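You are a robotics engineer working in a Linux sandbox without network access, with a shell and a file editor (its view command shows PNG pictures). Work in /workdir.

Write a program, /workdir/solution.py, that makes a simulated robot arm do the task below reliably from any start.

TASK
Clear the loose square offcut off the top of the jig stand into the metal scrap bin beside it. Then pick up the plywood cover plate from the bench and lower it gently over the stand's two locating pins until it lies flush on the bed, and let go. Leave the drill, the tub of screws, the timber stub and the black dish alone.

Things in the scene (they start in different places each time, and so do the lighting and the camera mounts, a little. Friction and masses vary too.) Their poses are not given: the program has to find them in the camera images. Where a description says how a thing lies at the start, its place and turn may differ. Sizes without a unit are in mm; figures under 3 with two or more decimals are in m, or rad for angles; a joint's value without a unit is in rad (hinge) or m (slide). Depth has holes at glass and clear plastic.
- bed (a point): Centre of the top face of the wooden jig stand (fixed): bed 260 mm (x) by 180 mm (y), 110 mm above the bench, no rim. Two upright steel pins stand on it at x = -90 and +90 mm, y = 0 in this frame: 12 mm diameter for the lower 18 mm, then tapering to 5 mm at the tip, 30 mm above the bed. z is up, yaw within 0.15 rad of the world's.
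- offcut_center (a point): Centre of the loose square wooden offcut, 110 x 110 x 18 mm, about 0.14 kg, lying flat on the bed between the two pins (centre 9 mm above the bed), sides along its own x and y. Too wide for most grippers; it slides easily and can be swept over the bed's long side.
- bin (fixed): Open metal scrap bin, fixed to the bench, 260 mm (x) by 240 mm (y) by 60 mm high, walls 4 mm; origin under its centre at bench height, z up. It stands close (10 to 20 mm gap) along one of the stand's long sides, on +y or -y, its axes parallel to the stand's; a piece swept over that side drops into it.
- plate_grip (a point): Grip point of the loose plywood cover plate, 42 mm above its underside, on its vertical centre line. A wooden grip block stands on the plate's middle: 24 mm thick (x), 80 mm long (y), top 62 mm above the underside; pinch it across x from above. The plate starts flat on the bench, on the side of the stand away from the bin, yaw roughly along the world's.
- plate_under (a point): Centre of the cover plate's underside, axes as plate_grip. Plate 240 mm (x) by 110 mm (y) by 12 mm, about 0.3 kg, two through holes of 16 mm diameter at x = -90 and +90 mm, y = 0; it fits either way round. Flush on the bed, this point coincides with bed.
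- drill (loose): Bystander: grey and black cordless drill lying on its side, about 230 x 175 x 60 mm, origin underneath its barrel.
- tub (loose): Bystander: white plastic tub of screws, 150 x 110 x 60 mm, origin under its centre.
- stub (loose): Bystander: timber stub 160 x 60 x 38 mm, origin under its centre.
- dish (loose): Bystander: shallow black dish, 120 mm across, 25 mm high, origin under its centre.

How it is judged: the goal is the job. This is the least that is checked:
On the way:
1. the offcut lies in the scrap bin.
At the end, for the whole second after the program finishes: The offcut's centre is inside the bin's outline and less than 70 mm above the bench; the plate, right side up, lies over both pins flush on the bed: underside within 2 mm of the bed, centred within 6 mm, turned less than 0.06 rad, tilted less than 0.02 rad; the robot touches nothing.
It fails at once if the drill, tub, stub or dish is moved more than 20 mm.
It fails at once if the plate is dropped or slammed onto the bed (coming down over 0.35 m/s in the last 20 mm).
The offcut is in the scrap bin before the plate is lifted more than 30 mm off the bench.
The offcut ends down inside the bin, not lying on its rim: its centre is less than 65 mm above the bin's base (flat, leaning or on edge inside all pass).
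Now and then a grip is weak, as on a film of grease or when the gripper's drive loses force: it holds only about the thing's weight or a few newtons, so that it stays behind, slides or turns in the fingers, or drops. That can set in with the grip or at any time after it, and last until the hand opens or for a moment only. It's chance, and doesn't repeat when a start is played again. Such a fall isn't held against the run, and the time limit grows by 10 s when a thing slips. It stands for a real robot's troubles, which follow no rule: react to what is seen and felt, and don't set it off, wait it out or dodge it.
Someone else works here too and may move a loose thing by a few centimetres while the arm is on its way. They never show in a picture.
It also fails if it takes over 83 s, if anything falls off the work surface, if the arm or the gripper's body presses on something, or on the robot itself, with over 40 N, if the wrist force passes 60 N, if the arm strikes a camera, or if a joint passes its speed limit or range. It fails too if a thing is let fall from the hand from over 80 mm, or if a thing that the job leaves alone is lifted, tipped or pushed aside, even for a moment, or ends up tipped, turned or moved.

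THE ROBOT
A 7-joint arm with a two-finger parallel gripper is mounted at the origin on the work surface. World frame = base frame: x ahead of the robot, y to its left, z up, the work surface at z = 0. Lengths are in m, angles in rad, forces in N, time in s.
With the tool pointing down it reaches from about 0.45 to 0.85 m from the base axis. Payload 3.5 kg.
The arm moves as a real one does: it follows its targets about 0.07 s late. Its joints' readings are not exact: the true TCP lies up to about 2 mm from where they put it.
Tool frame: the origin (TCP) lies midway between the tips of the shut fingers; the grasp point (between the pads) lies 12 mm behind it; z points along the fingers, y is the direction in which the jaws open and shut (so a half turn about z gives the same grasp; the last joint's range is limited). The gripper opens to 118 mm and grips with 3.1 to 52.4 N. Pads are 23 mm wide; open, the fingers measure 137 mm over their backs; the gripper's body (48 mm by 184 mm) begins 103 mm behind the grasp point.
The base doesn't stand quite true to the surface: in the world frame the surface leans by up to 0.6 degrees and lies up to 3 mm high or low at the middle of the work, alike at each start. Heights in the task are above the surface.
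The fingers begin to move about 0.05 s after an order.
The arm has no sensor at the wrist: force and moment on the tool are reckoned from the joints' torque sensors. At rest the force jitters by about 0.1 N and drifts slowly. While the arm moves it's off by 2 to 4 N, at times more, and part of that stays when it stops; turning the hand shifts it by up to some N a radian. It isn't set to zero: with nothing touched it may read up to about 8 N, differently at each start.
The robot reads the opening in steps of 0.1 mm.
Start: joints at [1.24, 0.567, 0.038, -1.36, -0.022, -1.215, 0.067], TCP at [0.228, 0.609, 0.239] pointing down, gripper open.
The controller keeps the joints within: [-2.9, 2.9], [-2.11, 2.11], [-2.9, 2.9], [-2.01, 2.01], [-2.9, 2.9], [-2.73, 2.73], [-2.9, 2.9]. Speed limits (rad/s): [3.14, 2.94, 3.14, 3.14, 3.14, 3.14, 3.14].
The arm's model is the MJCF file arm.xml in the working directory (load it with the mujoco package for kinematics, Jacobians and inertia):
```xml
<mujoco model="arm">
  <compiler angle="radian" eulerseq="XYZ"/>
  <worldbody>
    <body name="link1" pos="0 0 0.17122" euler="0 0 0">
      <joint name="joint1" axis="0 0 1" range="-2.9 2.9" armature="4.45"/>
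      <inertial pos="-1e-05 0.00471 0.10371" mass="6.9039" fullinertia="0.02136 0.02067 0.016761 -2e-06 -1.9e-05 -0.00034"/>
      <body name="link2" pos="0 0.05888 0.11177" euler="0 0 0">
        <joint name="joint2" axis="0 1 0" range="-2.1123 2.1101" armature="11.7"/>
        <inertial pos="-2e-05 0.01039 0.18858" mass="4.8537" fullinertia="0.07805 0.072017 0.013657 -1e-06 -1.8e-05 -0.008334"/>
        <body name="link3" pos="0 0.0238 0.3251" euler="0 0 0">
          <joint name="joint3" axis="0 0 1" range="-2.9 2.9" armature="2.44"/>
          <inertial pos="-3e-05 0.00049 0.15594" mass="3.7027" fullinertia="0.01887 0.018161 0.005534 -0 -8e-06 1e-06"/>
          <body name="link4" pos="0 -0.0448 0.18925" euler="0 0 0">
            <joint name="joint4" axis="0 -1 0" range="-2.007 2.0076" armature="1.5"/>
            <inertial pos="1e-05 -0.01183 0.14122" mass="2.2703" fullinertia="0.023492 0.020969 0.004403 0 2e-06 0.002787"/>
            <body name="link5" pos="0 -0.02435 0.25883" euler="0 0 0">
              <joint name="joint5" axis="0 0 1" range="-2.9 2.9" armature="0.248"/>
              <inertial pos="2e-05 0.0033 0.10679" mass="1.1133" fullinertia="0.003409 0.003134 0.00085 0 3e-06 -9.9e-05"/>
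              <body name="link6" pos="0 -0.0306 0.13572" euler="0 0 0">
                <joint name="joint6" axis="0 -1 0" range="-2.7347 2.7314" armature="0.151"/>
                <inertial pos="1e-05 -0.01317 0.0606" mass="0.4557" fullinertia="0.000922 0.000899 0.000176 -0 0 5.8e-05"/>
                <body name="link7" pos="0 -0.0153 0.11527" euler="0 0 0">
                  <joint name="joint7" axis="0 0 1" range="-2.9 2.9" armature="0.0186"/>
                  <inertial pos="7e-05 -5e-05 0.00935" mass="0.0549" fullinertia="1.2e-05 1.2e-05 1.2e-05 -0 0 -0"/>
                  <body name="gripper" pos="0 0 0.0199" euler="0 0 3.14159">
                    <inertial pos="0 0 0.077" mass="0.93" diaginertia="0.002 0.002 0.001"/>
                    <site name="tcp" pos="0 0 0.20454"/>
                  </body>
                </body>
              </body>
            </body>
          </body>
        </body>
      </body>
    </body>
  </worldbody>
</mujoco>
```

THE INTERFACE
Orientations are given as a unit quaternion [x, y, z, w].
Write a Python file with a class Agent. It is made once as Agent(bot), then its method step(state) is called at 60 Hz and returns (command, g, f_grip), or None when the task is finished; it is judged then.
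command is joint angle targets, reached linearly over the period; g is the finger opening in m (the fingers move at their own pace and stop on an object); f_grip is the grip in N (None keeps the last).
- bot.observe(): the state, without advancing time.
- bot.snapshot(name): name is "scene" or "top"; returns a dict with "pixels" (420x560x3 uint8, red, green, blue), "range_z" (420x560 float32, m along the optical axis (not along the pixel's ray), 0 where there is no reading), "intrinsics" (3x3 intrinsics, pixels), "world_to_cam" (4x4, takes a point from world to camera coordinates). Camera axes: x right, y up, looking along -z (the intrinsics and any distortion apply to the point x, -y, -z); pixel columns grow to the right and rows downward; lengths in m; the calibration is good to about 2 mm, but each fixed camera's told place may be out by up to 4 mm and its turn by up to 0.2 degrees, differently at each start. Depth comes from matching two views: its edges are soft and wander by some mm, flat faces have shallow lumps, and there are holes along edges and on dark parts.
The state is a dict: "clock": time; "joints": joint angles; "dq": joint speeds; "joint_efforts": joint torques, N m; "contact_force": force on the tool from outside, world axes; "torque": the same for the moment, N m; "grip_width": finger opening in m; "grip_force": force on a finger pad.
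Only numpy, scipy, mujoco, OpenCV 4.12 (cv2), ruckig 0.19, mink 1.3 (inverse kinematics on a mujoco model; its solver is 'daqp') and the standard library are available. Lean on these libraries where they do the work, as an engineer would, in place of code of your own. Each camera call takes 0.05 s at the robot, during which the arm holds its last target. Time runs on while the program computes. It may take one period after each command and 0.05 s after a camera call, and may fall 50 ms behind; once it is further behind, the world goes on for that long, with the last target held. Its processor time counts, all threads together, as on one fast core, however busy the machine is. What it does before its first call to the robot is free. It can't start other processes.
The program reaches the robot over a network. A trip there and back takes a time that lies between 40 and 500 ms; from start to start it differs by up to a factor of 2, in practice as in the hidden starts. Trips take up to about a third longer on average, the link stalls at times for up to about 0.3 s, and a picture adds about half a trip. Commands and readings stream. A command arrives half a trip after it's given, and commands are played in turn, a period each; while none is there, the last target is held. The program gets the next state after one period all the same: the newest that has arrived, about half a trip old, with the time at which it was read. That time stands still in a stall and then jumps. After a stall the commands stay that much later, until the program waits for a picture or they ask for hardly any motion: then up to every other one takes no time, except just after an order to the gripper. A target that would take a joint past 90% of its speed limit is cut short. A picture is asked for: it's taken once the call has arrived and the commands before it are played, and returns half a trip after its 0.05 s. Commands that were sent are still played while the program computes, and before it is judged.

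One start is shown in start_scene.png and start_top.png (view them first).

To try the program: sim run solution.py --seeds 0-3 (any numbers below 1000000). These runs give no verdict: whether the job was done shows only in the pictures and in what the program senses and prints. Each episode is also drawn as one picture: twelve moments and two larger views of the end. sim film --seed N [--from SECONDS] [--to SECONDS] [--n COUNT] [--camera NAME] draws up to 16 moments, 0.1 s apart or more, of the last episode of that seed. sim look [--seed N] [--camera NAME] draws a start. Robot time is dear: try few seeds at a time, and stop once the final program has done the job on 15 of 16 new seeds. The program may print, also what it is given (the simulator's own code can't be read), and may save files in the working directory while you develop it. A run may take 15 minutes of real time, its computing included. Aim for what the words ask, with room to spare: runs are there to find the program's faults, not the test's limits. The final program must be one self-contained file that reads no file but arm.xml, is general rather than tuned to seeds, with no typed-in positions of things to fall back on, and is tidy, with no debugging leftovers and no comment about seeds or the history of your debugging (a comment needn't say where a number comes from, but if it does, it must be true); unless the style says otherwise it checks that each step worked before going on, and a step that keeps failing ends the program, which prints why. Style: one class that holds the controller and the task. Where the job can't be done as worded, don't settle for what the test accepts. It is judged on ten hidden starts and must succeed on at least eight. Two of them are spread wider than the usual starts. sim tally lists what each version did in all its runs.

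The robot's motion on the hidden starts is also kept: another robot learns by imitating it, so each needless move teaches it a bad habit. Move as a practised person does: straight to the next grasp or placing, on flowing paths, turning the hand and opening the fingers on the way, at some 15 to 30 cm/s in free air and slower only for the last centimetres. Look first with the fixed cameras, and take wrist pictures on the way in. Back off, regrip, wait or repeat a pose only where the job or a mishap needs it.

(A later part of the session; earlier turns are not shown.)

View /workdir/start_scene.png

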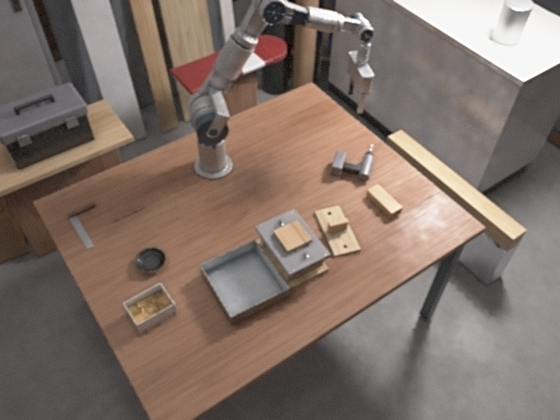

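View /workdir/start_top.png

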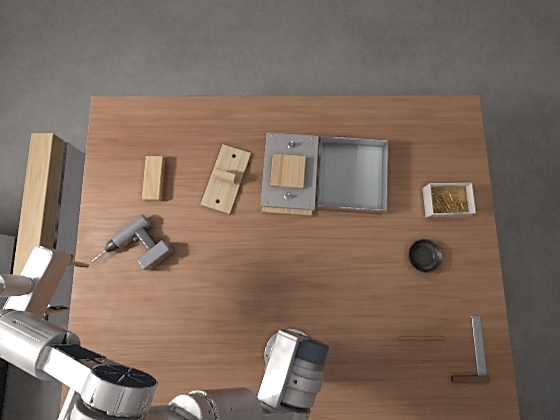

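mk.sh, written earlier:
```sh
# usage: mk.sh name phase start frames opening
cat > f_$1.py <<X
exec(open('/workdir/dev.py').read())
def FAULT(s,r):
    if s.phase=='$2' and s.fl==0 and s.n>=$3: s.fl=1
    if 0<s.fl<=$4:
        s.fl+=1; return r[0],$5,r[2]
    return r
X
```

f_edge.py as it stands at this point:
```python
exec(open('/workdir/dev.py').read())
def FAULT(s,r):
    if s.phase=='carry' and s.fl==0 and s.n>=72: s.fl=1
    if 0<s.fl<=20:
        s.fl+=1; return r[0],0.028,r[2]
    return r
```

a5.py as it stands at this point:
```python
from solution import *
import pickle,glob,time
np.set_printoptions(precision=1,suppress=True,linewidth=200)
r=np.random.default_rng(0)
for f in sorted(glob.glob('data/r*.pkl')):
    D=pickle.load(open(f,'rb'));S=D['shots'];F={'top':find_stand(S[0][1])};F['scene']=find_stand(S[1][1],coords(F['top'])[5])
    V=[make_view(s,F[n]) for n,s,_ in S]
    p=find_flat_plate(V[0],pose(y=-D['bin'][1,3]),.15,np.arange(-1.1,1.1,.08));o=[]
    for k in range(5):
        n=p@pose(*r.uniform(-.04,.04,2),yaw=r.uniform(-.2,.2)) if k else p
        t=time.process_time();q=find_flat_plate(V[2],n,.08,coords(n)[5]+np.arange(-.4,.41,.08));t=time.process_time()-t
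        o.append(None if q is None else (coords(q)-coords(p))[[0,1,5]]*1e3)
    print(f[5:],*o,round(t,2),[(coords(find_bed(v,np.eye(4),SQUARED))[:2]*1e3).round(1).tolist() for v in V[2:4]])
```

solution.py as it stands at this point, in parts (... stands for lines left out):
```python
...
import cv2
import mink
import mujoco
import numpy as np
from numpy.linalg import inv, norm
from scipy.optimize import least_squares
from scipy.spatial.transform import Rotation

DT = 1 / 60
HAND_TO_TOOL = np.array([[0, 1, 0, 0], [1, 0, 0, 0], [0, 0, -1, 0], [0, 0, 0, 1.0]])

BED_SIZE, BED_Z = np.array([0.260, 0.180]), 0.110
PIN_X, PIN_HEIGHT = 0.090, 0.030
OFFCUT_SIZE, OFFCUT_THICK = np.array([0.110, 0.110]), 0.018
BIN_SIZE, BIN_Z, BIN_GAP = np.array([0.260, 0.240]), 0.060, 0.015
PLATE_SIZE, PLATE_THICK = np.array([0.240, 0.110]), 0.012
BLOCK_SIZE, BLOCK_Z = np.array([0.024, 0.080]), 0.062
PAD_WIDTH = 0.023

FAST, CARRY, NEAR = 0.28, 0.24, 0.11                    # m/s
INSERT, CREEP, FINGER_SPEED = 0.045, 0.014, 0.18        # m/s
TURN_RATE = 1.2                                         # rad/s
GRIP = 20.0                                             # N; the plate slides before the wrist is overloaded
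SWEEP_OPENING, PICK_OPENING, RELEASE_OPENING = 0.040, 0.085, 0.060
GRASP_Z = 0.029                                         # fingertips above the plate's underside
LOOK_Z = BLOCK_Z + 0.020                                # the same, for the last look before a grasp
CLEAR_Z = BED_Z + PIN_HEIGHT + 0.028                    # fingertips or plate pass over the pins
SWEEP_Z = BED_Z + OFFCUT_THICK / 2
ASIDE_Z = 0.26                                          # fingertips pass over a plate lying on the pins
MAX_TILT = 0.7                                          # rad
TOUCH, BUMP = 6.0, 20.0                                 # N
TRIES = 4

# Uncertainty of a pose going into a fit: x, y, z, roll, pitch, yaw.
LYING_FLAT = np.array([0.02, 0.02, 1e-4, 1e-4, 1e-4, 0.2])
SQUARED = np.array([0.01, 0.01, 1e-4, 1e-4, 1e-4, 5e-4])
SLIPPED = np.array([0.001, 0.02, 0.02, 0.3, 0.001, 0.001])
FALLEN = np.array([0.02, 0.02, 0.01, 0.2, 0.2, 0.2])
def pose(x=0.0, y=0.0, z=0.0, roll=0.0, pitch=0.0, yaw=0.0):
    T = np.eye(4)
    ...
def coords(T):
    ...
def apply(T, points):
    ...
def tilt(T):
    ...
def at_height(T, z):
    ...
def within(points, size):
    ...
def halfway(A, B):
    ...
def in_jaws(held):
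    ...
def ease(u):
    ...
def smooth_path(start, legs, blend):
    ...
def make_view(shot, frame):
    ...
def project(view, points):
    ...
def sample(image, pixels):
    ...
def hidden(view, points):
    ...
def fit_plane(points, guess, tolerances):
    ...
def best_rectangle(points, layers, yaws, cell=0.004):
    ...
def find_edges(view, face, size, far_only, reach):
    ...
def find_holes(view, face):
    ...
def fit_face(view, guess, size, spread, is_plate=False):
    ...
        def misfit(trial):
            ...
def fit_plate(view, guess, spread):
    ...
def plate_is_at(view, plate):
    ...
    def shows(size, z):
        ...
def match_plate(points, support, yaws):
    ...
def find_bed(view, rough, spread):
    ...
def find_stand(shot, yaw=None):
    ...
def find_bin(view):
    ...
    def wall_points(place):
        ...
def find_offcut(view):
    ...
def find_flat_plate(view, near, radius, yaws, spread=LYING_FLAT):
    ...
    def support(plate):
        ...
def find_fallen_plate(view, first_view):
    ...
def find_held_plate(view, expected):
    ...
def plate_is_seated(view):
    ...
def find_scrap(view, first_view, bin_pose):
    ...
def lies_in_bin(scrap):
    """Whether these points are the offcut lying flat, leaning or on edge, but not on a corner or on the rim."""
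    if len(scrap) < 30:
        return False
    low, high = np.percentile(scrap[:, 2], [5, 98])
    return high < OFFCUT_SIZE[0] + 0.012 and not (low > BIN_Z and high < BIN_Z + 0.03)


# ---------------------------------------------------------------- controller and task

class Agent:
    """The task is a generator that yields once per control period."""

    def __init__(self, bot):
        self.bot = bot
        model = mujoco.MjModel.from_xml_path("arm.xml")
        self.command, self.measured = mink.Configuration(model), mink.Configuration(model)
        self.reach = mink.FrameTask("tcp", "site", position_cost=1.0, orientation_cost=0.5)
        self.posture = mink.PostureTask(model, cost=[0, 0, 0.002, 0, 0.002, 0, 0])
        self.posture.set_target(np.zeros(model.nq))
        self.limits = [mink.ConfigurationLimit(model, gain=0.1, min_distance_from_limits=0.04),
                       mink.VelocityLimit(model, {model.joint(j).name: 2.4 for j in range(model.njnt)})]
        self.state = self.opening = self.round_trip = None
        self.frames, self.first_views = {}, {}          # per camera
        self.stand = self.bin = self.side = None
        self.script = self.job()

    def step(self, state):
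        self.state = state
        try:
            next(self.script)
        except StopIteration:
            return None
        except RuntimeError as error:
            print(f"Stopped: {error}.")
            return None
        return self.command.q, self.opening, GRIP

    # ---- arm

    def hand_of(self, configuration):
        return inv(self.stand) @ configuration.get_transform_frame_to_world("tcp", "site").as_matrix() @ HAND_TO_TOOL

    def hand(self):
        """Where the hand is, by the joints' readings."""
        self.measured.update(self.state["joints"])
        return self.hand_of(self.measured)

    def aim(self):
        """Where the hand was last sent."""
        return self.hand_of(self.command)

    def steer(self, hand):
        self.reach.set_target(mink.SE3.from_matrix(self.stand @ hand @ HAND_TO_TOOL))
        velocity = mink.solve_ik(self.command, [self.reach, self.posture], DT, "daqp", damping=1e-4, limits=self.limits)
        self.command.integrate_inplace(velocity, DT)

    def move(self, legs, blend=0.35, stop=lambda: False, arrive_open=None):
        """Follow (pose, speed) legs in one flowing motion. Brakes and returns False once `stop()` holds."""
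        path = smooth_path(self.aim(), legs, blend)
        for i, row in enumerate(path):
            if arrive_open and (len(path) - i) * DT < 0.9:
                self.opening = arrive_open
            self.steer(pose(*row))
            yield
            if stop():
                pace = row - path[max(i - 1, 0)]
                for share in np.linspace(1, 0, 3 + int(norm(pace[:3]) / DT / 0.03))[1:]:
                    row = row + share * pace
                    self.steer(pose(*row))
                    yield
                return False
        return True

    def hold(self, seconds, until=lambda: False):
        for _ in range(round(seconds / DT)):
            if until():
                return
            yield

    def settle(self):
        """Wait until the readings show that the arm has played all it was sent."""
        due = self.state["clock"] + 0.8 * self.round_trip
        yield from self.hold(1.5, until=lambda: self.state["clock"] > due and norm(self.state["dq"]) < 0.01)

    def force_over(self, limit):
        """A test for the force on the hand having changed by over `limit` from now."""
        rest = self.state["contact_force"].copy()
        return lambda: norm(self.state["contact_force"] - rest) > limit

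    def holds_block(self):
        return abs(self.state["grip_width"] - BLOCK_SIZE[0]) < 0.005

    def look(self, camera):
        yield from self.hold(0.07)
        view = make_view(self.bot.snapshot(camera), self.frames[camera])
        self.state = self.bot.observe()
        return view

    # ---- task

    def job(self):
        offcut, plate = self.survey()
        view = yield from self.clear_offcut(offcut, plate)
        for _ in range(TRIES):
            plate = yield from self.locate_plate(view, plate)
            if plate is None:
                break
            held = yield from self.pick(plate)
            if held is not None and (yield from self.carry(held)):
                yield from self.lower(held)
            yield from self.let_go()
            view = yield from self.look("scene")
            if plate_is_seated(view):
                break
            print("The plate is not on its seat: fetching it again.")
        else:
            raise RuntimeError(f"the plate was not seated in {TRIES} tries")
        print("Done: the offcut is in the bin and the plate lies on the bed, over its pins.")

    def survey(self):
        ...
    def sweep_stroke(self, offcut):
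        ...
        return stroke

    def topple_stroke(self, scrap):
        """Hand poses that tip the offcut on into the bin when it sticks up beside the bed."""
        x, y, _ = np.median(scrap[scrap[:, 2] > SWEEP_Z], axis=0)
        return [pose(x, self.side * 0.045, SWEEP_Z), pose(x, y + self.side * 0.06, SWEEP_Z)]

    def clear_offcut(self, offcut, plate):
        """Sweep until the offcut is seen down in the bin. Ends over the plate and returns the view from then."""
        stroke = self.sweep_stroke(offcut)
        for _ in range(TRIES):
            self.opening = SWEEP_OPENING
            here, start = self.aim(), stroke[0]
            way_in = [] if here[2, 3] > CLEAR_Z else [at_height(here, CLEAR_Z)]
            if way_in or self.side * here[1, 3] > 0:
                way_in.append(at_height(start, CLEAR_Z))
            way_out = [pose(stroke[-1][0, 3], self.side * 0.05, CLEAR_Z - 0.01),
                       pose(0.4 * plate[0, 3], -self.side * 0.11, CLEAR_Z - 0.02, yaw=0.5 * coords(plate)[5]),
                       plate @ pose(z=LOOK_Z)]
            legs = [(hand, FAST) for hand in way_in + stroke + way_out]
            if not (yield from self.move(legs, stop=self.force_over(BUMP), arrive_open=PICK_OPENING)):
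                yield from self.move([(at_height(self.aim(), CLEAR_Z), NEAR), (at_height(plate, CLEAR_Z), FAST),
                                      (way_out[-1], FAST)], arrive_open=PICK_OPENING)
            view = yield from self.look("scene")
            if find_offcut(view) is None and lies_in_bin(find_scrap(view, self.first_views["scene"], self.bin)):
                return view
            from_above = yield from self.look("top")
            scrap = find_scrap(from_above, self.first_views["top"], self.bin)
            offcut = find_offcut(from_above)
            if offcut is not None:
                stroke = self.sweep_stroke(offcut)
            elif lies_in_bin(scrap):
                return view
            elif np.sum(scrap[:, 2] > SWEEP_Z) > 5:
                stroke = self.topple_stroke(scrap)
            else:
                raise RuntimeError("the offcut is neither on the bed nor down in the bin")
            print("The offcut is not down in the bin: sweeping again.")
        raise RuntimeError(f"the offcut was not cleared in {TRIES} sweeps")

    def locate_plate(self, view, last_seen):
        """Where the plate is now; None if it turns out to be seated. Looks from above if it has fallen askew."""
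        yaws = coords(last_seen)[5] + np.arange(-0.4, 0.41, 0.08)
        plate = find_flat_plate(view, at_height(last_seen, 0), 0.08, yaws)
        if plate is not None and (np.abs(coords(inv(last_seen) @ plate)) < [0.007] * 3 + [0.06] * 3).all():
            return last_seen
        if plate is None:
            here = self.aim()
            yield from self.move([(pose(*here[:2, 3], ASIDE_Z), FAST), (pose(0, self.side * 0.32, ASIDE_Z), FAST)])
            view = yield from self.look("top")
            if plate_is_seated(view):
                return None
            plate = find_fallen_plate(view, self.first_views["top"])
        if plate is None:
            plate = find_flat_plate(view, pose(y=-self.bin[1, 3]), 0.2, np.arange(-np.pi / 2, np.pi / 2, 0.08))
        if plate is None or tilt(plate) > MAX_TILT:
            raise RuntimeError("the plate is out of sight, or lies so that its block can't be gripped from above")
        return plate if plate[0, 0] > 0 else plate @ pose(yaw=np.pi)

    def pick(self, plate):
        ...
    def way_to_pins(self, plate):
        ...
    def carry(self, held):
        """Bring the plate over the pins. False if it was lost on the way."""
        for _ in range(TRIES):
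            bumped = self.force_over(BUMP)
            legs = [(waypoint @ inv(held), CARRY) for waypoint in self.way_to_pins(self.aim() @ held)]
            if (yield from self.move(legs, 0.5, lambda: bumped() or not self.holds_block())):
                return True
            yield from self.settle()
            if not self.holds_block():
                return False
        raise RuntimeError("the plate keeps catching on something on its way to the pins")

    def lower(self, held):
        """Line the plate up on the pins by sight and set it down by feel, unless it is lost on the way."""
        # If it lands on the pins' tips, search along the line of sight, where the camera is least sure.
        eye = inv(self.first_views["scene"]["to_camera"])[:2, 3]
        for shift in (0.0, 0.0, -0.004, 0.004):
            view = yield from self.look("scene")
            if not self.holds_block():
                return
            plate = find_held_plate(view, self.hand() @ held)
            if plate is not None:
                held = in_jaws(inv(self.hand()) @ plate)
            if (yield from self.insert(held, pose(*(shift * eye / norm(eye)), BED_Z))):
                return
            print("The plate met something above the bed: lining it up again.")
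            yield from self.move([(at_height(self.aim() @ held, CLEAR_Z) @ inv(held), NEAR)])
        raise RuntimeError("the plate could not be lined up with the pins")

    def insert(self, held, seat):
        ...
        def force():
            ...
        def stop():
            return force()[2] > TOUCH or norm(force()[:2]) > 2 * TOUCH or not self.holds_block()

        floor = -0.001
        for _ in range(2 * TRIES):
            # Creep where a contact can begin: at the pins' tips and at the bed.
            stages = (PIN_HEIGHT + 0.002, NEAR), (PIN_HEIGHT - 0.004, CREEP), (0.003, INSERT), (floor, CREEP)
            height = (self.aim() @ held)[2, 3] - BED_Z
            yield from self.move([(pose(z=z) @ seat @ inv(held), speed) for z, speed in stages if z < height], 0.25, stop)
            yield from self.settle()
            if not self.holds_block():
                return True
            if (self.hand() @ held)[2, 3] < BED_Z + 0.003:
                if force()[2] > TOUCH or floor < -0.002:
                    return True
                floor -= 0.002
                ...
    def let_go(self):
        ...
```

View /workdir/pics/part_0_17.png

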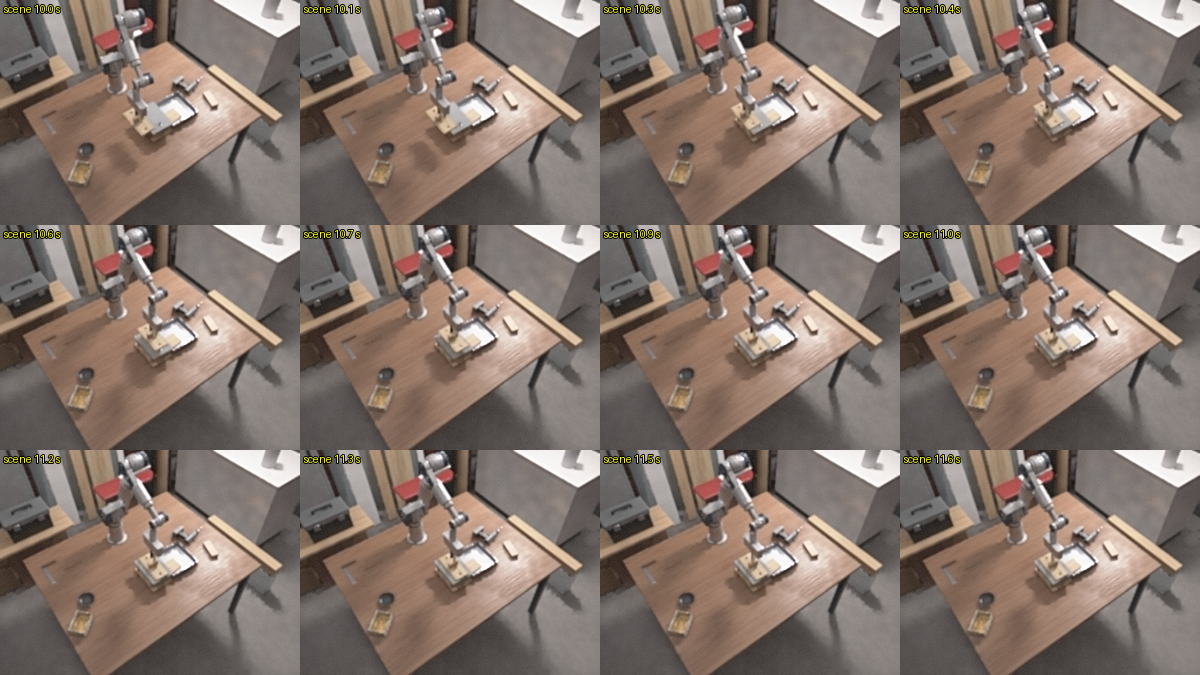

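```bash
cd /workdir; python - <<'E'
s=open('solution.py').read()
def R(a,b):
    global s
    assert s.count(a)==1,(s.count(a),a); s=s.replace(a,b)
R("GRASP_Z = 0.029","GRASP_Z = 0.024")
R("SWEEP_Z = BED_Z","HOVER_Z = BED_Z + PIN_HEIGHT + 0.007                    # a plate that slips here stays between the fingers\nSWEEP_Z = BED_Z")
R("INSERT, CREEP, FINGER_SPEED = 0.045","INSERT, CREEP, FINGER_SPEED = 0.040")
R("BLOCK_SIZE[0]) < 0.005","BLOCK_SIZE[0]) < 0.003")
R('''            legs = [(waypoint @ inv(held), CARRY) for waypoint in self.way_to_pins(self.aim() @ held)]
''','''            legs = [(waypoint @ inv(held), CARRY) for waypoint in self.way_to_pins(self.aim() @ held)]
            legs.append((pose(z=HOVER_Z) @ inv(held), NEAR))
''')
R("stages = (PIN_HEIGHT + 0.002, NEAR), (PIN_HEIGHT - 0.004, CREEP)","stages = (PIN_HEIGHT + 0.002, INSERT), (PIN_HEIGHT - 0.006, CREEP)")
R('''force()[2] > TOUCH or floor < -0.002:
                    return True
                floor -= 0.002''','''force()[2] > TOUCH / 2 or floor < -0.0025:
                    return True
                floor -= 0.001''')
R('''            if plate is not None:
                held = in_jaws(inv(self.hand()) @ plate)
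''','''            if plate is None:
                print("The plate does not show in the fingers: looking again.")
                continue
            held = in_jaws(inv(self.hand()) @ plate)
''')
R("(at_height(self.aim() @ held, CLEAR_Z) @ inv(held), NEAR)","(at_height(self.aim() @ held, HOVER_Z) @ inv(held), NEAR)")
R('''            here = self.aim()
            yield from self.move([(pose(*here[:2, 3], ASIDE_Z), FAST), (pose(0, self.side * 0.32, ASIDE_Z), FAST)])
''','''            out_of_view = inv(self.stand) @ pose(yaw=self.side * 0.95) @ pose(0.55, 0, ASIDE_Z, yaw=-self.side * 0.5)
            yield from self.move([(at_height(self.aim(), ASIDE_Z), FAST), (out_of_view, FAST)])
''')
open('solution.py','w').write(s)
E
sh mk.sh slide carry 55 2 0.025; sh mk.sh pins carry 92 10 0.028;  sh mk.sh ins insert 1 10 0.028
cat > f_miss.py <<'E'
exec(open('/workdir/dev.py').read())
_i=Agent.insert; _s=Base.sweep_stroke
def ins(s,held,seat):
    s.fl+=1
    return (yield from _i(s,held,ns['pose'](*[(.007,.006),(-.004,0)][s.fl-1])@seat if s.fl<3 else seat))
def sw(s,o):
    s.k=getattr(s,'k',0)+1; r=_s(s,o)
    return r[:10] if s.k==1 else r
Agent.insert=ins; Agent.sweep_stroke=sw
E
for p in "slide 15" "pins 16" "ins 17" "miss 18"; do set -- $p; sim run f_$1.py --seeds $2; done
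```

```text
seed 15: ran (16.22 s, 0.35 s of it while the program computed)
  peaks (forces smoothed over 0.04 s; joint_speed as a share of its limit): {'wrist_N': 3.52, 'joint_speed': 0.4}
  printed:
        find_offcut [  8.2 -24.3 128.    0.    0.  -43.1]
        find_flat_plate [  -3.2 -221.6   -0.    -0.    -0.   228.1]
        find_offcut None
        find_scrap (543, array([14.5, 21.3, 29. ]))
    [0.00-7.28] clear_offcut  hand [  -2.5 -220.    82.5  231.5] aimz 82.0 F [-0.  -1.2  3.3] w 85.1 0.0
        find_flat_plate [  -2.3 -218.2   -0.     0.    -0.   235.4]
        find_flat_plate [  -1.2 -217.5   -0.    -0.     0.   228.3]
    [7.28-9.01] pick [  0.    3.4 -23.1  -0.5   0.    0. ] hand [  -0.4 -220.9   23.1  228.3] aimz 24.0 F [-1.3 -0.4  3. ] w 23.9 19.9
    [9.01-11.22] carry True hand [ -1.   -8.6 188.1   0.3] aimz 170.1 F [-1.5 -3.3 -0.1] w 24.0 19.9
        find_held_plate [ -1.9  -2.5 138.8 -28.    1.1  -1. ]
    [11.78-13.51] insert True hand [  2.   -2.1 140.3  -0.1] aimz 140.0 F [-1.4 -0.4  4.9] w 23.9 20.0
    [13.51-14.36] let_go None hand [ -2.6  -3.1 173.1  -0.7] aimz 208.0 F [-0.6 -0.4  0.3] w 60.0 0.0
        plate_is_seated True
    Done: the offcut is in the bin and the plate lies on the bed, over its pins.
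    saved 48781 t 14.425
seed 15 drawn, picture: /workdir/pics/film_25_15.png
1 run
seed 16: ran (25.77 s, 0.39 s of it while the program computed)
  peaks (forces smoothed over 0.04 s; joint_speed as a share of its limit): {'wrist_N': 37.59, 'joint_speed': 0.23}
  printed:
        find_offcut [  2.  -13.8 128.    0.    0.  -23.5]
        find_flat_plate [  5.1 218.6   0.    0.   -0.  142.6]
        find_offcut None
        find_scrap (701, array([13.7, 19.4, 30.9]))
    [0.00-6.32] clear_offcut  hand [  4.  219.5  82.7 145.7] aimz 82.0 F [ 2.2 -0.   1.8] w 85.1 0.0
        find_flat_plate [  5.3 221.3  -0.    0.    0.  142. ]
        find_flat_plate [  4.8 220.8  -0.    0.    0.  142.6]
    [6.32-8.24] pick [ -0.    2.4 -23.1   0.2   0.    0. ] hand [  5.2 218.5  23.1 142.6] aimz 24.0 F [ 2.7 -0.5  3.1] w 23.9 20.0
    [8.24-11.31] carry False hand [  0.1  -2.4 170.7  -0.4] aimz 170.2 F [2.6 0.9 2.7] w 0.4 0.0
    [11.31-11.31] let_go None hand [  0.1  -2.4 170.7  -0.4] aimz 170.2 F [2.6 0.9 2.7] w 0.4 0.0
        plate_is_seated False
    The plate is not on its seat: fetching it again.
        find_flat_plate None
        plate_is_seated False
        find_fallen_plate [  5.8  82.5 109.3   3.1 -10.5  58.8]
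    [14.52-18.27] pick [  0.   0. -24.   0.   0.   0.] hand [  5.3  82.4 132.8  59.2] aimz 133.3 F [2.  0.3 7.3] w 23.9 20.0
    [18.27-19.54] carry True hand [ -0.4   5.1 188.5   3.6] aimz 171.0 F [ 2.4 -1.3 -0.8] w 23.9 19.9
        find_held_plate [ -1.3   0.1 146.9   0.8   0.1  -0.6]
    [20.13-22.87] insert True hand [  1.4  -0.2 132.5  -0.2] aimz 132.0 F [-1.9  2.9 14.4] w 23.9 20.0
    [22.87-23.74] let_go None hand [ -3.6   0.4 149.9  -0.3] aimz 200.0 F [ 2.  -0.1  2.7] w 60.0 0.0
        plate_is_seated True
    Done: the offcut is in the bin and the plate lies on the bed, over its pins.
    saved 52006 t 23.8
seed 16 drawn, picture: /workdir/pics/film_26_16.png
1 run
seed 17: ran (16.23 s, 0.46 s of it while the program computed)
  peaks (forces smoothed over 0.04 s; joint_speed as a share of its limit): {'wrist_N': 45.42, 'joint_speed': 0.29}
  printed:
        find_offcut [ -3.6  -2.9 128.    0.   -0.  -87.1]
        find_flat_plate [  13.7 -230.1   -0.    -0.    -0.    74.5]
        find_offcut None
        find_scrap (445, array([13.6, 18.9, 42.5]))
    [0.00-6.65] clear_offcut  hand [  12.7 -230.8   81.2   72.8] aimz 82.0 F [ 4.1  0.3 -1.3] w 85.1 0.0
        find_flat_plate [  14.2 -227.6   -0.     0.     0.    67. ]
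        find_flat_plate [  12.2 -228.5   -0.     0.     0.    74.8]
    [6.65-8.38] pick [  0.    1.6 -23.2  -0.2   0.    0. ] hand [  12.3 -230.2   23.2   74.8] aimz 24.0 F [ 1.8 -0.6  5. ] w 23.9 20.0
    [8.38-10.69] carry True hand [ -0.1  -2.2 179.7  -2.8] aimz 170.2 F [ 1.6 -0.5 -4.4] w 23.9 20.0
        find_held_plate [ -0.7   3.8 147.2   0.1  -0.   -2.4]
    [11.12-11.74] insert False hand [  0.8  -1.8 167.9   8.6] aimz 164.8 F [-4.2  0.8 43.1] w 23.5 20.0
    The plate met something above the bed: lining it up again.
        find_held_plate [  0.1  -1.1 110.7 -18.1  -0.3   9.3]
    [12.54-13.56] insert True hand [  0.8  -1.9 167.6   9.8] aimz 166.3 F [-0.  -2.2 40.1] w 23.5 20.0
    [13.56-14.41] let_go None hand [ -2.1  -2.7 205.4   1.6] aimz 234.3 F [ 2.7  2.  -2.2] w 60.0 0.0
        plate_is_seated True
    Done: the offcut is in the bin and the plate lies on the bed, over its pins.
    saved 51620 t 14.475
seed 17 drawn, picture: /workdir/pics/film_27_17.png
1 run
seed 18: ran (23.46 s, 0.44 s of it while the program computed)
  peaks (forces smoothed over 0.04 s; joint_speed as a share of its limit): {'wrist_N': 30.39, 'joint_speed': 0.37}
  printed:
        find_offcut [ -4.3   2.2 128.   -0.    0.  240.1]
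        find_flat_plate [  -1.1 -228.8   -0.    -0.    -0.   159.3]
        find_offcut [  3.9  69.  128.    0.    0.    1.5]
        find_scrap (361, array([ 44.6, 126.4, 141.5]))
        find_offcut [  4.2  67.9 128.   -0.   -0.  -22.7]
    The offcut is not down in the bin: sweeping again.
        find_offcut None
        find_scrap (476, array([13.9, 19.1, 26.1]))
    [0.00-10.73] clear_offcut  hand [  -0.4 -229.3   83.5  159.3] aimz 82.0 F [-1.6 -0.4 -0.5] w 85.1 0.0
        find_flat_plate [  -2.6 -228.6   -0.    -0.    -0.   173.8]
        find_flat_plate [   0.8 -227.9   -0.    -0.     0.   159.4]
    [10.73-12.54] pick [  0.    0.5 -23.3  -0.2   0.    0. ] hand [   0.9 -228.4   23.2  159.4] aimz 24.0 F [-2.5 -3.1 -2.7] w 23.9 20.0
    [12.54-14.82] carry True hand [ -3.7  -8.8 186.4  -3.8] aimz 170.3 F [-4.  -4.  -2.3] w 23.9 20.0
        find_held_plate [ -0.5   0.7 147.1  -0.   -0.1   0.5]
    [15.40-16.81] insert False hand [ 10.4   6.8 159.9   0.9] aimz 156.2 F [-8.2 -0.8 29.6] w 23.9 20.0
    The plate met something above the bed: lining it up again.
        find_held_plate [  6.    4.  145.8 -87.1   0.5  -0.3]
    [17.77-20.66] insert True hand [ -2.2  -0.9 131.7   0.2] aimz 131.6 F [-1.3 -0.9  3.1] w 23.9 20.0
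    [20.66-21.51] let_go None hand [ -8.5  -4.4 154.   -1.7] aimz 199.4 F [-3.5 -1.3 -0.4] w 60.0 0.0
        plate_is_seated True
    Done: the offcut is in the bin and the plate lies on the bed, over its pins.
    saved 46394 t 21.5667
seed 18 drawn, picture: /workdir/pics/film_28_18.png
1 run
```

```bash
cd /workdir; sed -i 's/GRASP_Z = 0.024/GRASP_Z = 0.022/; s/PIN_HEIGHT + 0.007 /PIN_HEIGHT + 0.006 /' solution.py; cat > a6.py <<'E'
from solution import *
import pickle,glob
np.set_printoptions(precision=2,suppress=True,linewidth=200)
def sh(view,plate,size,z):
    x, y = np.meshgrid(*(np.linspace(-s / 2, s / 2, 15) for s in size))
    points = apply(plate, np.dstack([x, y, np.full_like(x, z)]))
    e = sample(view["depth"], project(view, points)) - apply(view["to_camera"], points)[..., 2]
    return np.mean(np.abs(e) < 0.010), np.mean(e > 0.012), np.mean(e > 0.035)
def m(v,p): return np.r_[sh(v,p,PLATE_SIZE-.016,.012)[:2],sh(v,p,BLOCK_SIZE-.016,.062)[2]]
for f in sorted(glob.glob('data/r*.pkl')):
    D=pickle.load(open(f,'rb'));Q=np.array([l[1] for l in D['log']]);A=Agent(None);A.stand=D['stand'];tl=[]
    for q in Q[60::5]: A.measured.update(q);tl.append(tilt(A.hand_of(A.measured)))
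    S=D['shots'];o=[]
    if len(S)==6:
        V=[make_view(s,D['frames'][n]) for n,s,_ in S];p=find_flat_plate(V[0],pose(y=-D['bin'][1,3]),.15,np.arange(-1.1,1.1,.08))
        A.state=S[4][2];z=coords(A.hand())[2];A.state=S[3][2];z-=coords(A.hand())[2]
        o=[m(V[2],p),m(V[3],p),m(V[4],pose(z=z)),m(V[5],pose(z=.11))]
    print(f[6:11],coords(D['stand'])[[0,1,2,5]].round(3),abs(Q).max(0),round(max(tl),3),*o)
E
python a6.py
```

```text
44451 [ 0.45  0.06  0.   -0.09] [1.24 0.66 0.34 1.97 0.24 1.22 1.66] 0.003 [0.64 0.01 0.  ] [0.6  0.03 0.  ] [0.63 0.03 0.  ] [0.68 0.05 0.  ]
45417 [ 0.45  0.1   0.   -0.14] [1.24 0.69 0.54 1.97 0.47 1.22 2.13] 0.004 [0.67 0.   0.  ] [0.5  0.08 0.  ] [0.59 0.04 0.  ] [0.68 0.01 0.  ]
46394 [ 0.46  0.07 -0.   -0.12] [1.24 0.7  0.44 1.97 0.52 1.22 2.37] 0.087
47319 [ 0.47 -0.03  0.   -0.08] [1.24 0.63 0.07 1.97 0.05 1.22 1.67] 0.002 [0.7  0.01 0.  ] [0.6  0.05 0.  ] [0.58 0.05 0.  ] [0.67 0.   0.  ]
48415 [ 0.48 -0.08  0.    0.08] [1.24 0.69 0.44 1.97 0.18 1.22 1.94] 0.004 [0.63 0.01 0.  ] [0.6  0.02 0.  ] [0.61 0.04 0.  ] [0.68 0.02 0.  ]
48781 [ 0.49 -0.08  0.   -0.13] [1.24 0.67 0.7  1.97 0.3  1.22 2.19] 0.029 [0.72 0.   0.  ] [0.64 0.   0.  ] [0.26 0.21 0.  ] [0.65 0.01 0.  ]
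48833 [0.49 0.07 0.   0.11] [1.24 0.65 0.09 1.96 0.04 1.22 1.74] 0.005
48846 [ 0.49 -0.08  0.   -0.13] [1.24 0.66 0.7  1.97 0.3  1.22 2.2 ] 0.004
49279 [ 0.49  0.08  0.   -0.04] [1.24 0.63 0.14 1.97 0.05 1.22 2.03] 0.004 [0.73 0.03 0.  ] [0.66 0.01 0.01] [0.69 0.03 0.  ] [0.65 0.05 0.  ]
51620 [ 0.52  0.01  0.   -0.04] [1.24 0.69 0.25 1.97 0.1  1.22 1.96] 0.018
51974 [ 0.52 -0.11 -0.   -0.05] [1.24 0.66 0.05 1.95 0.03 1.28 2.18] 0.002
52006 [ 0.52 -0.11 -0.   -0.05] [1.24 0.67 0.12 1.95 0.04 1.22 2.04] 0.011
52393 [ 0.52 -0.06  0.   -0.06] [1.24 0.67 0.2  1.97 0.07 1.22 1.81] 0.003 [0.6 0.  0. ] [0.54 0.02 0.  ] [0.63 0.04 0.  ] [0.69 0.   0.  ]
52597 [ 0.53 -0.07  0.   -0.07] [1.24 0.66 0.05 1.89 0.03 1.22 1.72] 0.004 [0.79 0.   0.  ] [0.78 0.   0.  ] [0.64 0.02 0.  ] [0.71 0.01 0.  ]
55733 [ 0.56  0.07  0.   -0.12] [1.24 0.8  0.04 1.8  0.02 1.22 1.41] 0.003 [0.69 0.   0.  ] [0.68 0.   0.  ] [0.65 0.04 0.  ] [0.74 0.   0.  ]
55937 [ 0.56  0.03 -0.    0.14] [1.24 0.7  0.04 1.83 0.02 1.22 1.74] 0.004 [0.78 0.   0.  ] [0.8 0.  0. ] [0.68 0.03 0.  ] [0.79 0.   0.  ]
57554 [ 0.58 -0.06  0.   -0.15] [1.24 0.78 0.05 1.79 0.02 1.22 1.6 ] 0.003 [0.6 0.  0. ] [0.59 0.01 0.  ] [0.6  0.02 0.  ] [0.69 0.   0.  ]
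58263 [0.58 0.03 0.   0.03] [1.24 0.74 0.04 1.74 0.02 1.22 1.63] 0.001 [0.78 0.   0.  ] [0.75 0.   0.  ] [0.67 0.   0.  ] [0.78 0.   0.  ]
58865 [0.59 0.12 0.   0.08] [1.24 0.73 0.04 1.79 0.03 1.22 1.64] 0.004 [0.66 0.   0.  ] [0.61 0.01 0.08] [0.7  0.02 0.  ] [0.76 0.01 0.  ]
61291 [ 0.61  0.06 -0.   -0.11] [1.24 0.86 0.04 1.63 0.02 1.22 1.44] 0.004 [0.64 0.   0.  ] [0.67 0.   0.  ] [0.64 0.04 0.  ] [0.7  0.01 0.  ]
61705 [ 0.62 -0.01  0.   -0.13] [1.24 0.84 0.04 1.68 0.02 1.22 1.53] 0.003 [0.8 0.  0. ] [0.73 0.   0.  ] [0.62 0.03 0.  ] [0.7 0.  0. ]
```

```bash
cd /workdir; cat > ik.py <<'E'
import sys,numpy as np,itertools
from multiprocessing import Pool
src=open('solution.py').read()
def run(a):
    reps,(sx,sy,syaw,side,pyaw)=a;s=src
    for x,y in reps: assert x in s,x; s=s.replace(x,y)
    n={};exec(s,n);globals().update(n)
    A=Agent(None);A.command.update(np.array([1.24,.567,.038,-1.36,-.022,-1.215,.067]));A.stand=pose(sx,sy,yaw=syaw);A.side=side;A.bin=pose(0,side*.225)
    E=[];Q=[];st=A.steer
    def steer(h): st(h);e=coords(inv(h)@A.aim());E.append((norm(e[:3]),norm(e[3:])));Q.append(A.command.q.copy())
    A.steer=steer
    plate=pose(-.03,-side*.225,yaw=pyaw);stroke=A.sweep_stroke(pose(yaw=.3));held=pose(z=-GRASP_Z)
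    way=([at_height(stroke[0],CLEAR_Z)] if side>0 else [])+stroke+[pose(0,side*.05,CLEAR_Z-.01),pose(0,-side*.11,CLEAR_Z-.02,yaw=pyaw/2),plate@pose(z=LOOK_Z)]
    for legs,b in(([(h,FAST) for h in way],.35),([(plate@inv(held),NEAR)],.35),([(h@inv(held),CARRY) for h in A.way_to_pins(plate)]+[(pose(z=HOVER_Z)@inv(held),NEAR)],.5),([(pose(z=BED_Z)@inv(held),.03)],.25),([(pose(z=.2),.22)],.35)):
        list(A.move(legs,b))
    E=np.array(E);Q=np.array(Q)
    return np.r_[E.max(0)*1e3,abs(np.diff(Q,axis=0)).max()*60,abs(np.diff(Q,2,axis=0)).max()*3600,abs(Q).max(0)[[2,3,6]],abs(np.diff(Q[:,2])).sum()]
def ev(name,*reps):
    print(name,' pos mm, rot mrad, speed, acc, q3 q4 q7, q3 travel')
    with Pool(4) as P:
      for sx in(.40,.42,.445,.48,.55,.72):
        R=np.array(P.map(run,[(reps,(sx,sy,yw,sd,py)) for sy,yw in((-.14,.15),(0,0),(.14,-.15)) for sd in(-1,1) for py in(-.6,.6)]))
        print(sx,R.max(0).round(2))
np.set_printoptions(suppress=True,linewidth=200)
if __name__=='__main__': ev('base')
E
export OMP_NUM_THREADS=1; time python ik.py; python - <<'E'
import mujoco,numpy as np
from scipy.optimize import least_squares
m=mujoco.MjModel.from_xml_path('/workdir/arm.xml');d=mujoco.MjData(m)
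for r in(.40,.42,.45,.48,.52):
  o=[]
  for q3 in(-1.5,-1.2,-.9,-.6,-.3,0,.3,.6,.9,1.2):
    def f(x):
        d.qpos[:]=[x[0],x[1],q3,x[2],x[3],x[4],0];mujoco.mj_kinematics(m,d);return np.r_[d.site_xpos[0]-[r,0,.12],d.site_xmat[0][[2,5]]]
    x=least_squares(f,[0,.5,-1.9,0,-.7]).x;o.append(x[2])
  print(r,np.round(o,2))
E
```

```text
base  pos mm, rot mrad, speed, acc, q3 q4 q7, q3 travel
0.4 [ 64.73  87.14   2.4  288.     1.61   1.97   2.86   9.16]
0.42 [ 51.36  70.29   2.4  288.     1.57   1.97   2.86   8.12]
0.445 [ 34.91  48.75   2.4  139.03   1.5    1.97   2.86   5.22]
0.48 [12.39 17.78  2.4  40.59  0.94  1.97  2.86  3.14]
0.55 [0.06 0.07 1.38 9.01 0.14 1.97 2.85 0.72]
0.72 [0.06 0.03 1.09 6.82 0.09 1.79 2.75 0.64]
0.4 [-1.93 -1.95 -1.99 -2.04 -2.11 -2.17 -2.24 -2.3  -2.35 -2.39]
0.42 [-1.88 -1.9  -1.94 -1.99 -2.06 -2.13 -2.19 -2.25 -2.3  -2.35]
0.45 [-1.81 -1.82 -1.86 -1.92 -1.98 -2.05 -2.12 -2.18 -2.24 -2.28]
0.48 [-1.73 -1.75 -1.79 -1.84 -1.91 -1.98 -2.04 -2.11 -2.16 -2.21]
0.52 [-1.63 -1.64 -1.68 -1.73 -1.8  -1.87 -1.94 -2.01 -2.06 -2.11]

real	0m5.118s
user	0m17.285s
sys	0m0.233s
```

```bash
cd /workdir; python - <<'E'
s=open('solution.py').read()
def R(a,b):
    global s
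    assert s.count(a)==1,(s.count(a),a); s=s.replace(a,b)
R('''        self.posture = mink.PostureTask(model, cost=[0, 0, 0.002, 0, 0.002, 0, 0])
        self.posture.set_target(np.zeros(model.nq))
''','''        self.posture = mink.PostureTask(model, cost=[0, 0, 0.002, 0, 0, 0, 0], gain=0.2)
        self.to_tool, self.swivel, self.time_moved = HAND_TO_TOOL, 0.0, 0.0
''')
R('.as_matrix() @ HAND_TO_TOOL','.as_matrix() @ self.to_tool')
R('''        self.reach.set_target(mink.SE3.from_matrix(self.stand @ hand @ HAND_TO_TOOL))
''','''        self.time_moved += DT
        self.posture.set_target(np.eye(7)[2] * self.swivel * ease(self.time_moved / 2.2))
        self.reach.set_target(mink.SE3.from_matrix(self.stand @ hand @ inv(self.to_tool)))
''')
R('''    def steer(self, hand):''','''    def choose_posture(self, plate):
        """Keep the elbow and the last joint off their limits for the whole job.

        Close to the base the elbow is swung out sideways, so that it need not fold as far. If the
        last joint would then run out of travel at the plate, the hand works half a turn round.
        """
        grasp = self.stand @ plate @ pose(z=GRASP_Z)
        places = [grasp] + [self.stand @ pose(-0.02, y, SWEEP_Z) for y in (-0.1, 0, 0.1)]
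        nearest = min(norm(apply(hand, WRIST) - SHOULDER) for hand in places)
        self.swivel = -np.clip(13 * (0.55 - nearest), 0, 1.5)
        x, y, _, _, _, yaw = coords(grasp)
        if np.pi / 2 + yaw - np.arctan2(y, x) - self.swivel > 2.55:
            self.to_tool = HAND_TO_TOOL @ pose(yaw=np.pi)

    def steer(self, hand):''')
R("\nBED_SIZE, BED_Z","SHOULDER, WRIST = np.array([0, 0, 0.283]), np.array([0, 0, 0.340])     # in the world; in the hand frame\n\nBED_SIZE, BED_Z")
R("        view = yield from self.clear_offcut(offcut, plate)","        self.choose_posture(plate)\n        view = yield from self.clear_offcut(offcut, plate)")
R('''            out_of_view = inv(self.stand) @ pose(yaw=self.side * 0.95) @ pose(0.55, 0, ASIDE_Z, yaw=-self.side * 0.5)
            yield from self.move([(at_height(self.aim(), ASIDE_Z), FAST), (out_of_view, FAST)])
''','''            yield from self.step_aside()
''')
R('''    # ---- task
''','''    def step_aside(self):
        """Swing the arm out of the top camera's sight of the stand, on the bin's side."""
        self.swivel_goal = 0.0
        aside = inv(self.stand) @ pose(yaw=self.side * 0.95) @ pose(0.55, 0, ASIDE_Z, yaw=-self.side * 0.5)
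        yield from self.move([(at_height(self.aim(), ASIDE_Z), FAST), (aside, FAST)])

    # ---- task
'''.replace("        self.swivel_goal = 0.0\n",""))
open('solution.py','w').write(s)
s=open('ik.py').read()
s=s.replace("held=pose(z=-GRASP_Z)","held=pose(z=-GRASP_Z)\n    if norm((A.stand@plate)[:2,3])<.43: return np.zeros(8)\n    A.choose_posture(plate)")
s=s.replace("    E=np.array(E)","    if ASIDE: list(A.step_aside()); list(A.move([(at_height(plate,ASIDE_Z),FAST),(plate@inv(held),FAST)])); \n    E=np.array(E)").replace("def run","ASIDE=len(sys.argv)>1\ndef run").replace("(-.6,.6)","(-.6,0,.3,.6)")
open('ik.py','w').write(s)
E
export OMP_NUM_THREADS=1; python ik.py; python ik.py 1
```

```text
base  pos mm, rot mrad, speed, acc, q3 q4 q7, q3 travel
0.4 [ 0.43  0.56  2.22 30.63  1.55  1.97  2.57  2.59]
0.42 [ 0.17  0.18  1.67 19.81  1.48  1.97  2.37  2.33]
0.445 [ 0.06  0.05  1.26 13.78  1.33  1.97  2.16  2.08]
0.48 [0.06 0.03 1.15 6.04 0.99 1.97 2.1  1.77]
0.55 [0.05 0.03 1.17 5.93 0.77 1.95 2.3  1.45]
0.72 [0.06 0.04 1.06 7.03 0.35 1.78 2.41 1.02]
base  pos mm, rot mrad, speed, acc, q3 q4 q7, q3 travel
0.4 [ 0.43  0.56  2.22 30.63  1.85  1.97  2.69  3.72]
0.42 [ 0.17  0.18  1.67 19.81  1.78  1.97  2.63  3.35]
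0.445 [ 0.06  0.06  1.26 13.78  1.6   1.97  2.52  3.08]
0.48 [0.06 0.05 1.15 6.04 1.17 1.97 2.38 2.58]
0.55 [0.05 0.05 1.17 5.95 0.81 1.95 2.35 1.92]
0.72 [ 0.07  0.07  1.13 10.9   0.35  1.78  2.44  1.66]
```

```bash
cd /workdir; export OMP_NUM_THREADS=1; python - <<'E'
from ik import *
a=("0.002, 0, 0, 0, 0], gain=0.2","0.01, 0, 0, 0, 0], gain=0.2");b=("damping=1e-4","damping=1e-6")
ev('a',a,b);ev('b',a,b,("> 2.55","> 2.8"))
E
```

```text
a  pos mm, rot mrad, speed, acc, q3 q4 q7, q3 travel
0.4 [ 0.1   0.28  1.86 11.35  1.5   1.95  2.84  1.64]
0.42 [0.09 0.27 1.79 9.11 1.5  1.92 2.81 1.54]
0.445 [0.07 0.19 1.55 8.69 1.32 1.9  2.56 1.36]
0.48 [0.05 0.07 1.4  7.78 0.9  1.91 2.39 0.94]
0.55 [0.05 0.06 1.34 7.5  0.66 1.96 2.49 0.7 ]
0.72 [0.05 0.02 1.15 7.15 0.03 1.79 2.45 0.03]
b  pos mm, rot mrad, speed, acc, q3 q4 q7, q3 travel
0.4 [ 0.1   0.28  1.86 11.35  1.5   1.95  2.84  1.64]
0.42 [0.09 0.27 1.79 9.11 1.5  1.92 2.81 1.54]
0.445 [0.06 0.19 1.55 8.69 1.32 1.9  2.75 1.36]
0.48 [0.05 0.07 1.4  7.78 0.9  1.91 2.85 1.01]
0.55 [0.05 0.06 1.34 7.5  0.66 1.96 2.59 0.7 ]
0.72 [0.05 0.02 1.15 7.15 0.03 1.79 2.75 0.03]
```

```bash
cd /workdir; python - <<'E'
s=open('solution.py').read()
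def R(a,b):
    global s
    assert s.count(a)==1,(s.count(a),a); s=s.replace(a,b)
R("0.002, 0, 0, 0, 0], gain=0.2","0.01, 0, 0, 0, 0], gain=0.2");R("damping=1e-4","damping=1e-6")
a=s.index("            from_above = yield");b=s.index('            print("The offcut is not down')
s=s[:a]+'''            stroke = yield from self.further_stroke()
            if stroke is None:
                return view
'''+s[b:]
R('''    def clear_offcut(''','''    def further_stroke(self):
        """Look for the offcut from above. Returns the stroke it still needs, or None if it is down in the bin."""
        for arm_in_the_way in (False, True):
            if arm_in_the_way:
                yield from self.step_aside(-self.side)
            view = yield from self.look("top")
            offcut, scrap = find_offcut(view), find_scrap(view, self.first_views["top"], self.bin)
            if offcut is not None:
                return self.sweep_stroke(offcut)
            if lies_in_bin(scrap):
                return None
            if np.sum(scrap[:, 2] > SWEEP_Z) > 5:
                return self.topple_stroke(scrap)
        raise RuntimeError("the offcut is neither on the bed nor down in the bin")

    def clear_offcut(''')
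R('''    def step_aside(self):
        """Swing the arm out of the top camera's sight of the stand, on the bin's side."""
        aside = inv(self.stand) @ pose(yaw=self.side * 0.95) @ pose(0.55, 0, ASIDE_Z, yaw=-self.side * 0.5)''','''    def step_aside(self, side):
        """Swing the arm to the left (1) or right (-1), out of the top camera's sight of the stand."""
        aside = inv(self.stand) @ pose(yaw=side * 0.95) @ pose(0.55, 0, ASIDE_Z, yaw=-side * 0.5)''')
R("self.step_aside()","self.step_aside(self.side)")
open('solution.py','w').write(s)
E
cat > f_slow.py <<'E'
exec(open('/workdir/dev.py').read())
_m=Base.move
def mv(s,legs,*a,**k):
    if s.phase=='clear_offcut' and not s.fl:
        s.fl=1; legs=[(h,.13 if abs(h[2,3]-.119)<1e-4 and i>3 else v) for i,(h,v) in enumerate(legs)]
    return _m(s,legs,*a,**k)
Agent.move=mv
E
sim run f_slow.py --seeds 11-12; sim run f_ins.py --seeds 18
```

```text
seed 11: ran (17.47 s, 0.38 s of it while the program computed)
  peaks (forces smoothed over 0.04 s; joint_speed as a share of its limit): {'wrist_N': 4.05, 'joint_speed': 0.27}
  printed:
        find_offcut [ -2.4  -3.2 128.    0.    0.  210.8]
        find_flat_plate [  27.  -223.7   -0.    -0.    -0.     6.4]
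        find_offcut None
        find_scrap (448, array([13.1, 19.7, 40.1]))
    [0.00-7.60] clear_offcut  hand [  27.  -222.9   82.3    8.4] aimz 82.0 F [-1.6  4.1 -0.3] w 85.1 0.0
        find_flat_plate [  26.6 -222.6   -0.     0.    -0.    12.5]
        find_flat_plate [  23.3 -221.8   -0.     0.     0.     6.2]
    [7.60-9.50] pick [ -0.    2.1 -21.5   0.4   0.    0. ] hand [  23.4 -223.9   21.5    6.1] aimz 22.0 F [-3.6  3.4 -1.2] w 23.9 20.0
    [9.50-11.78] carry True hand [ -2.1 -11.1 185.1  -4.2] aimz 167.5 F [-2.1  5.1 -1.2] w 23.9 19.9
        find_held_plate [ -0.5  -1.4 144.9 -86.4   0.9   1.2]
    [12.42-14.56] insert True hand [  0.3  -1.7 131.2   0.8] aimz 131.3 F [-2.1  5.4  4.2] w 23.9 20.0
    [14.56-15.41] let_go None hand [ -0.9  -9.5 147.8 -12.8] aimz 201.0 F [-2.2  4.4 -2.3] w 60.0 0.0
        plate_is_seated True
    Done: the offcut is in the bin and the plate lies on the bed, over its pins.
    saved 45416 t 15.4667
seed 12: ran (15.99 s, 0.33 s of it while the program computed)
  peaks (forces smoothed over 0.04 s; joint_speed as a share of its limit): {'wrist_N': 7.65, 'joint_speed': 0.48}
  printed:
        find_offcut [ -1.4   1.5 128.    0.   -0.  268.9]
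        find_flat_plate [ -5.3 222.5  -0.    0.   -0.   27. ]
        find_offcut None
        find_scrap (621, array([13.8, 19.5, 29.8]))
    [0.00-6.51] clear_offcut  hand [ -4.1 220.1  83.5  23.2] aimz 82.0 F [ 2.2  0.4 -1.8] w 85.1 0.0
        find_flat_plate [ -5.  223.4   0.   -0.   -0.   25.7]
        find_flat_plate [ -2.4 223.1   0.   -0.   -0.   27.1]
    [6.51-8.32] pick [ -0.    0.9 -20.8   1.6   0.    0. ] hand [ -2.3 222.3  20.9  27.1] aimz 22.0 F [ 0.9  2.6 -0.1] w 23.9 20.0
    [8.32-10.60] carry True hand [ -1.    0.2 182.8  -1. ] aimz 166.8 F [ 1.   2.7 -3.1] w 23.9 20.0
        find_held_plate [ -0.7  -0.3 145.9   0.    0.6   0.5]
    [11.12-13.16] insert True hand [  0.6  -0.5 130.3   0.4] aimz 129.8 F [-1.7  6.5  3.1] w 23.9 20.0
    [13.16-14.02] let_go None hand [ -1.3  -6.2 156.9 -14.4] aimz 199.8 F [ 1.2  3.4 -1.8] w 60.0 0.0
        plate_is_seated True
    Done: the offcut is in the bin and the plate lies on the bed, over its pins.
    saved 44571 t 14.0917
seed 11 drawn, picture: /workdir/pics/film_30_11.png
seed 12 drawn, picture: /workdir/pics/film_30_12.png
2 run
seed 18: ran (17.72 s, 0.36 s of it while the program computed)
  peaks (forces smoothed over 0.04 s; joint_speed as a share of its limit): {'wrist_N': 34.92, 'joint_speed': 0.37}
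  printed:
        find_offcut [ -4.3   2.2 128.   -0.    0.  240.1]
        find_flat_plate [  -1.1 -228.8   -0.    -0.    -0.   159.3]
        find_offcut None
        find_scrap (441, array([15.3, 21. , 40.3]))
    [0.00-6.67] clear_offcut  hand [  -0.8 -226.7   81.9  162.8] aimz 82.0 F [ 2.8 -3.1  1.2] w 85.1 0.0
        find_flat_plate [  -2.1 -228.7   -0.    -0.    -0.   171.4]
        find_flat_plate [   0.4 -227.8   -0.1   -0.     0.   158.7]
    [6.67-8.50] pick [  0.    1.2 -21.3   0.9   0.    0. ] hand [   0.6 -229.    21.2  158.7] aimz 22.0 F [ 2.3 -3.6  0.4] w 23.9 20.0
    [8.50-10.81] carry True hand [ -1.8  -6.1 181.5  -1.2] aimz 167.3 F [ 2.2 -2.2 -2.3] w 23.9 20.0
        find_held_plate [  0.3   1.3 146.4  -0.   -0.4   0.8]
    [11.31-12.10] insert False hand [  0.4  -1.4 163.7   3.1] aimz 160.9 F [-4.5 -1.6 34.5] w 23.8 20.0
    The plate met something above the bed: lining it up again.
        find_held_plate [ -1.2  -0.7 110.8  11.8  -0.9  -2.5]
    [13.05-14.85] insert True hand [  0.7  -2.  163.9   0.4] aimz 163.5 F [-2.5 -3.9  3.4] w 23.8 20.0
    [14.85-15.72] let_go None hand [  1.7  -2.4 193.9  -3.2] aimz 233.5 F [ 0.8 -2.8  0.9] w 60.0 0.0
        plate_is_seated True
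    Done: the offcut is in the bin and the plate lies on the bed, over its pins.
    saved 46410 t 15.8
seed 18 drawn, picture: /workdir/pics/film_31_18.png
1 run
```

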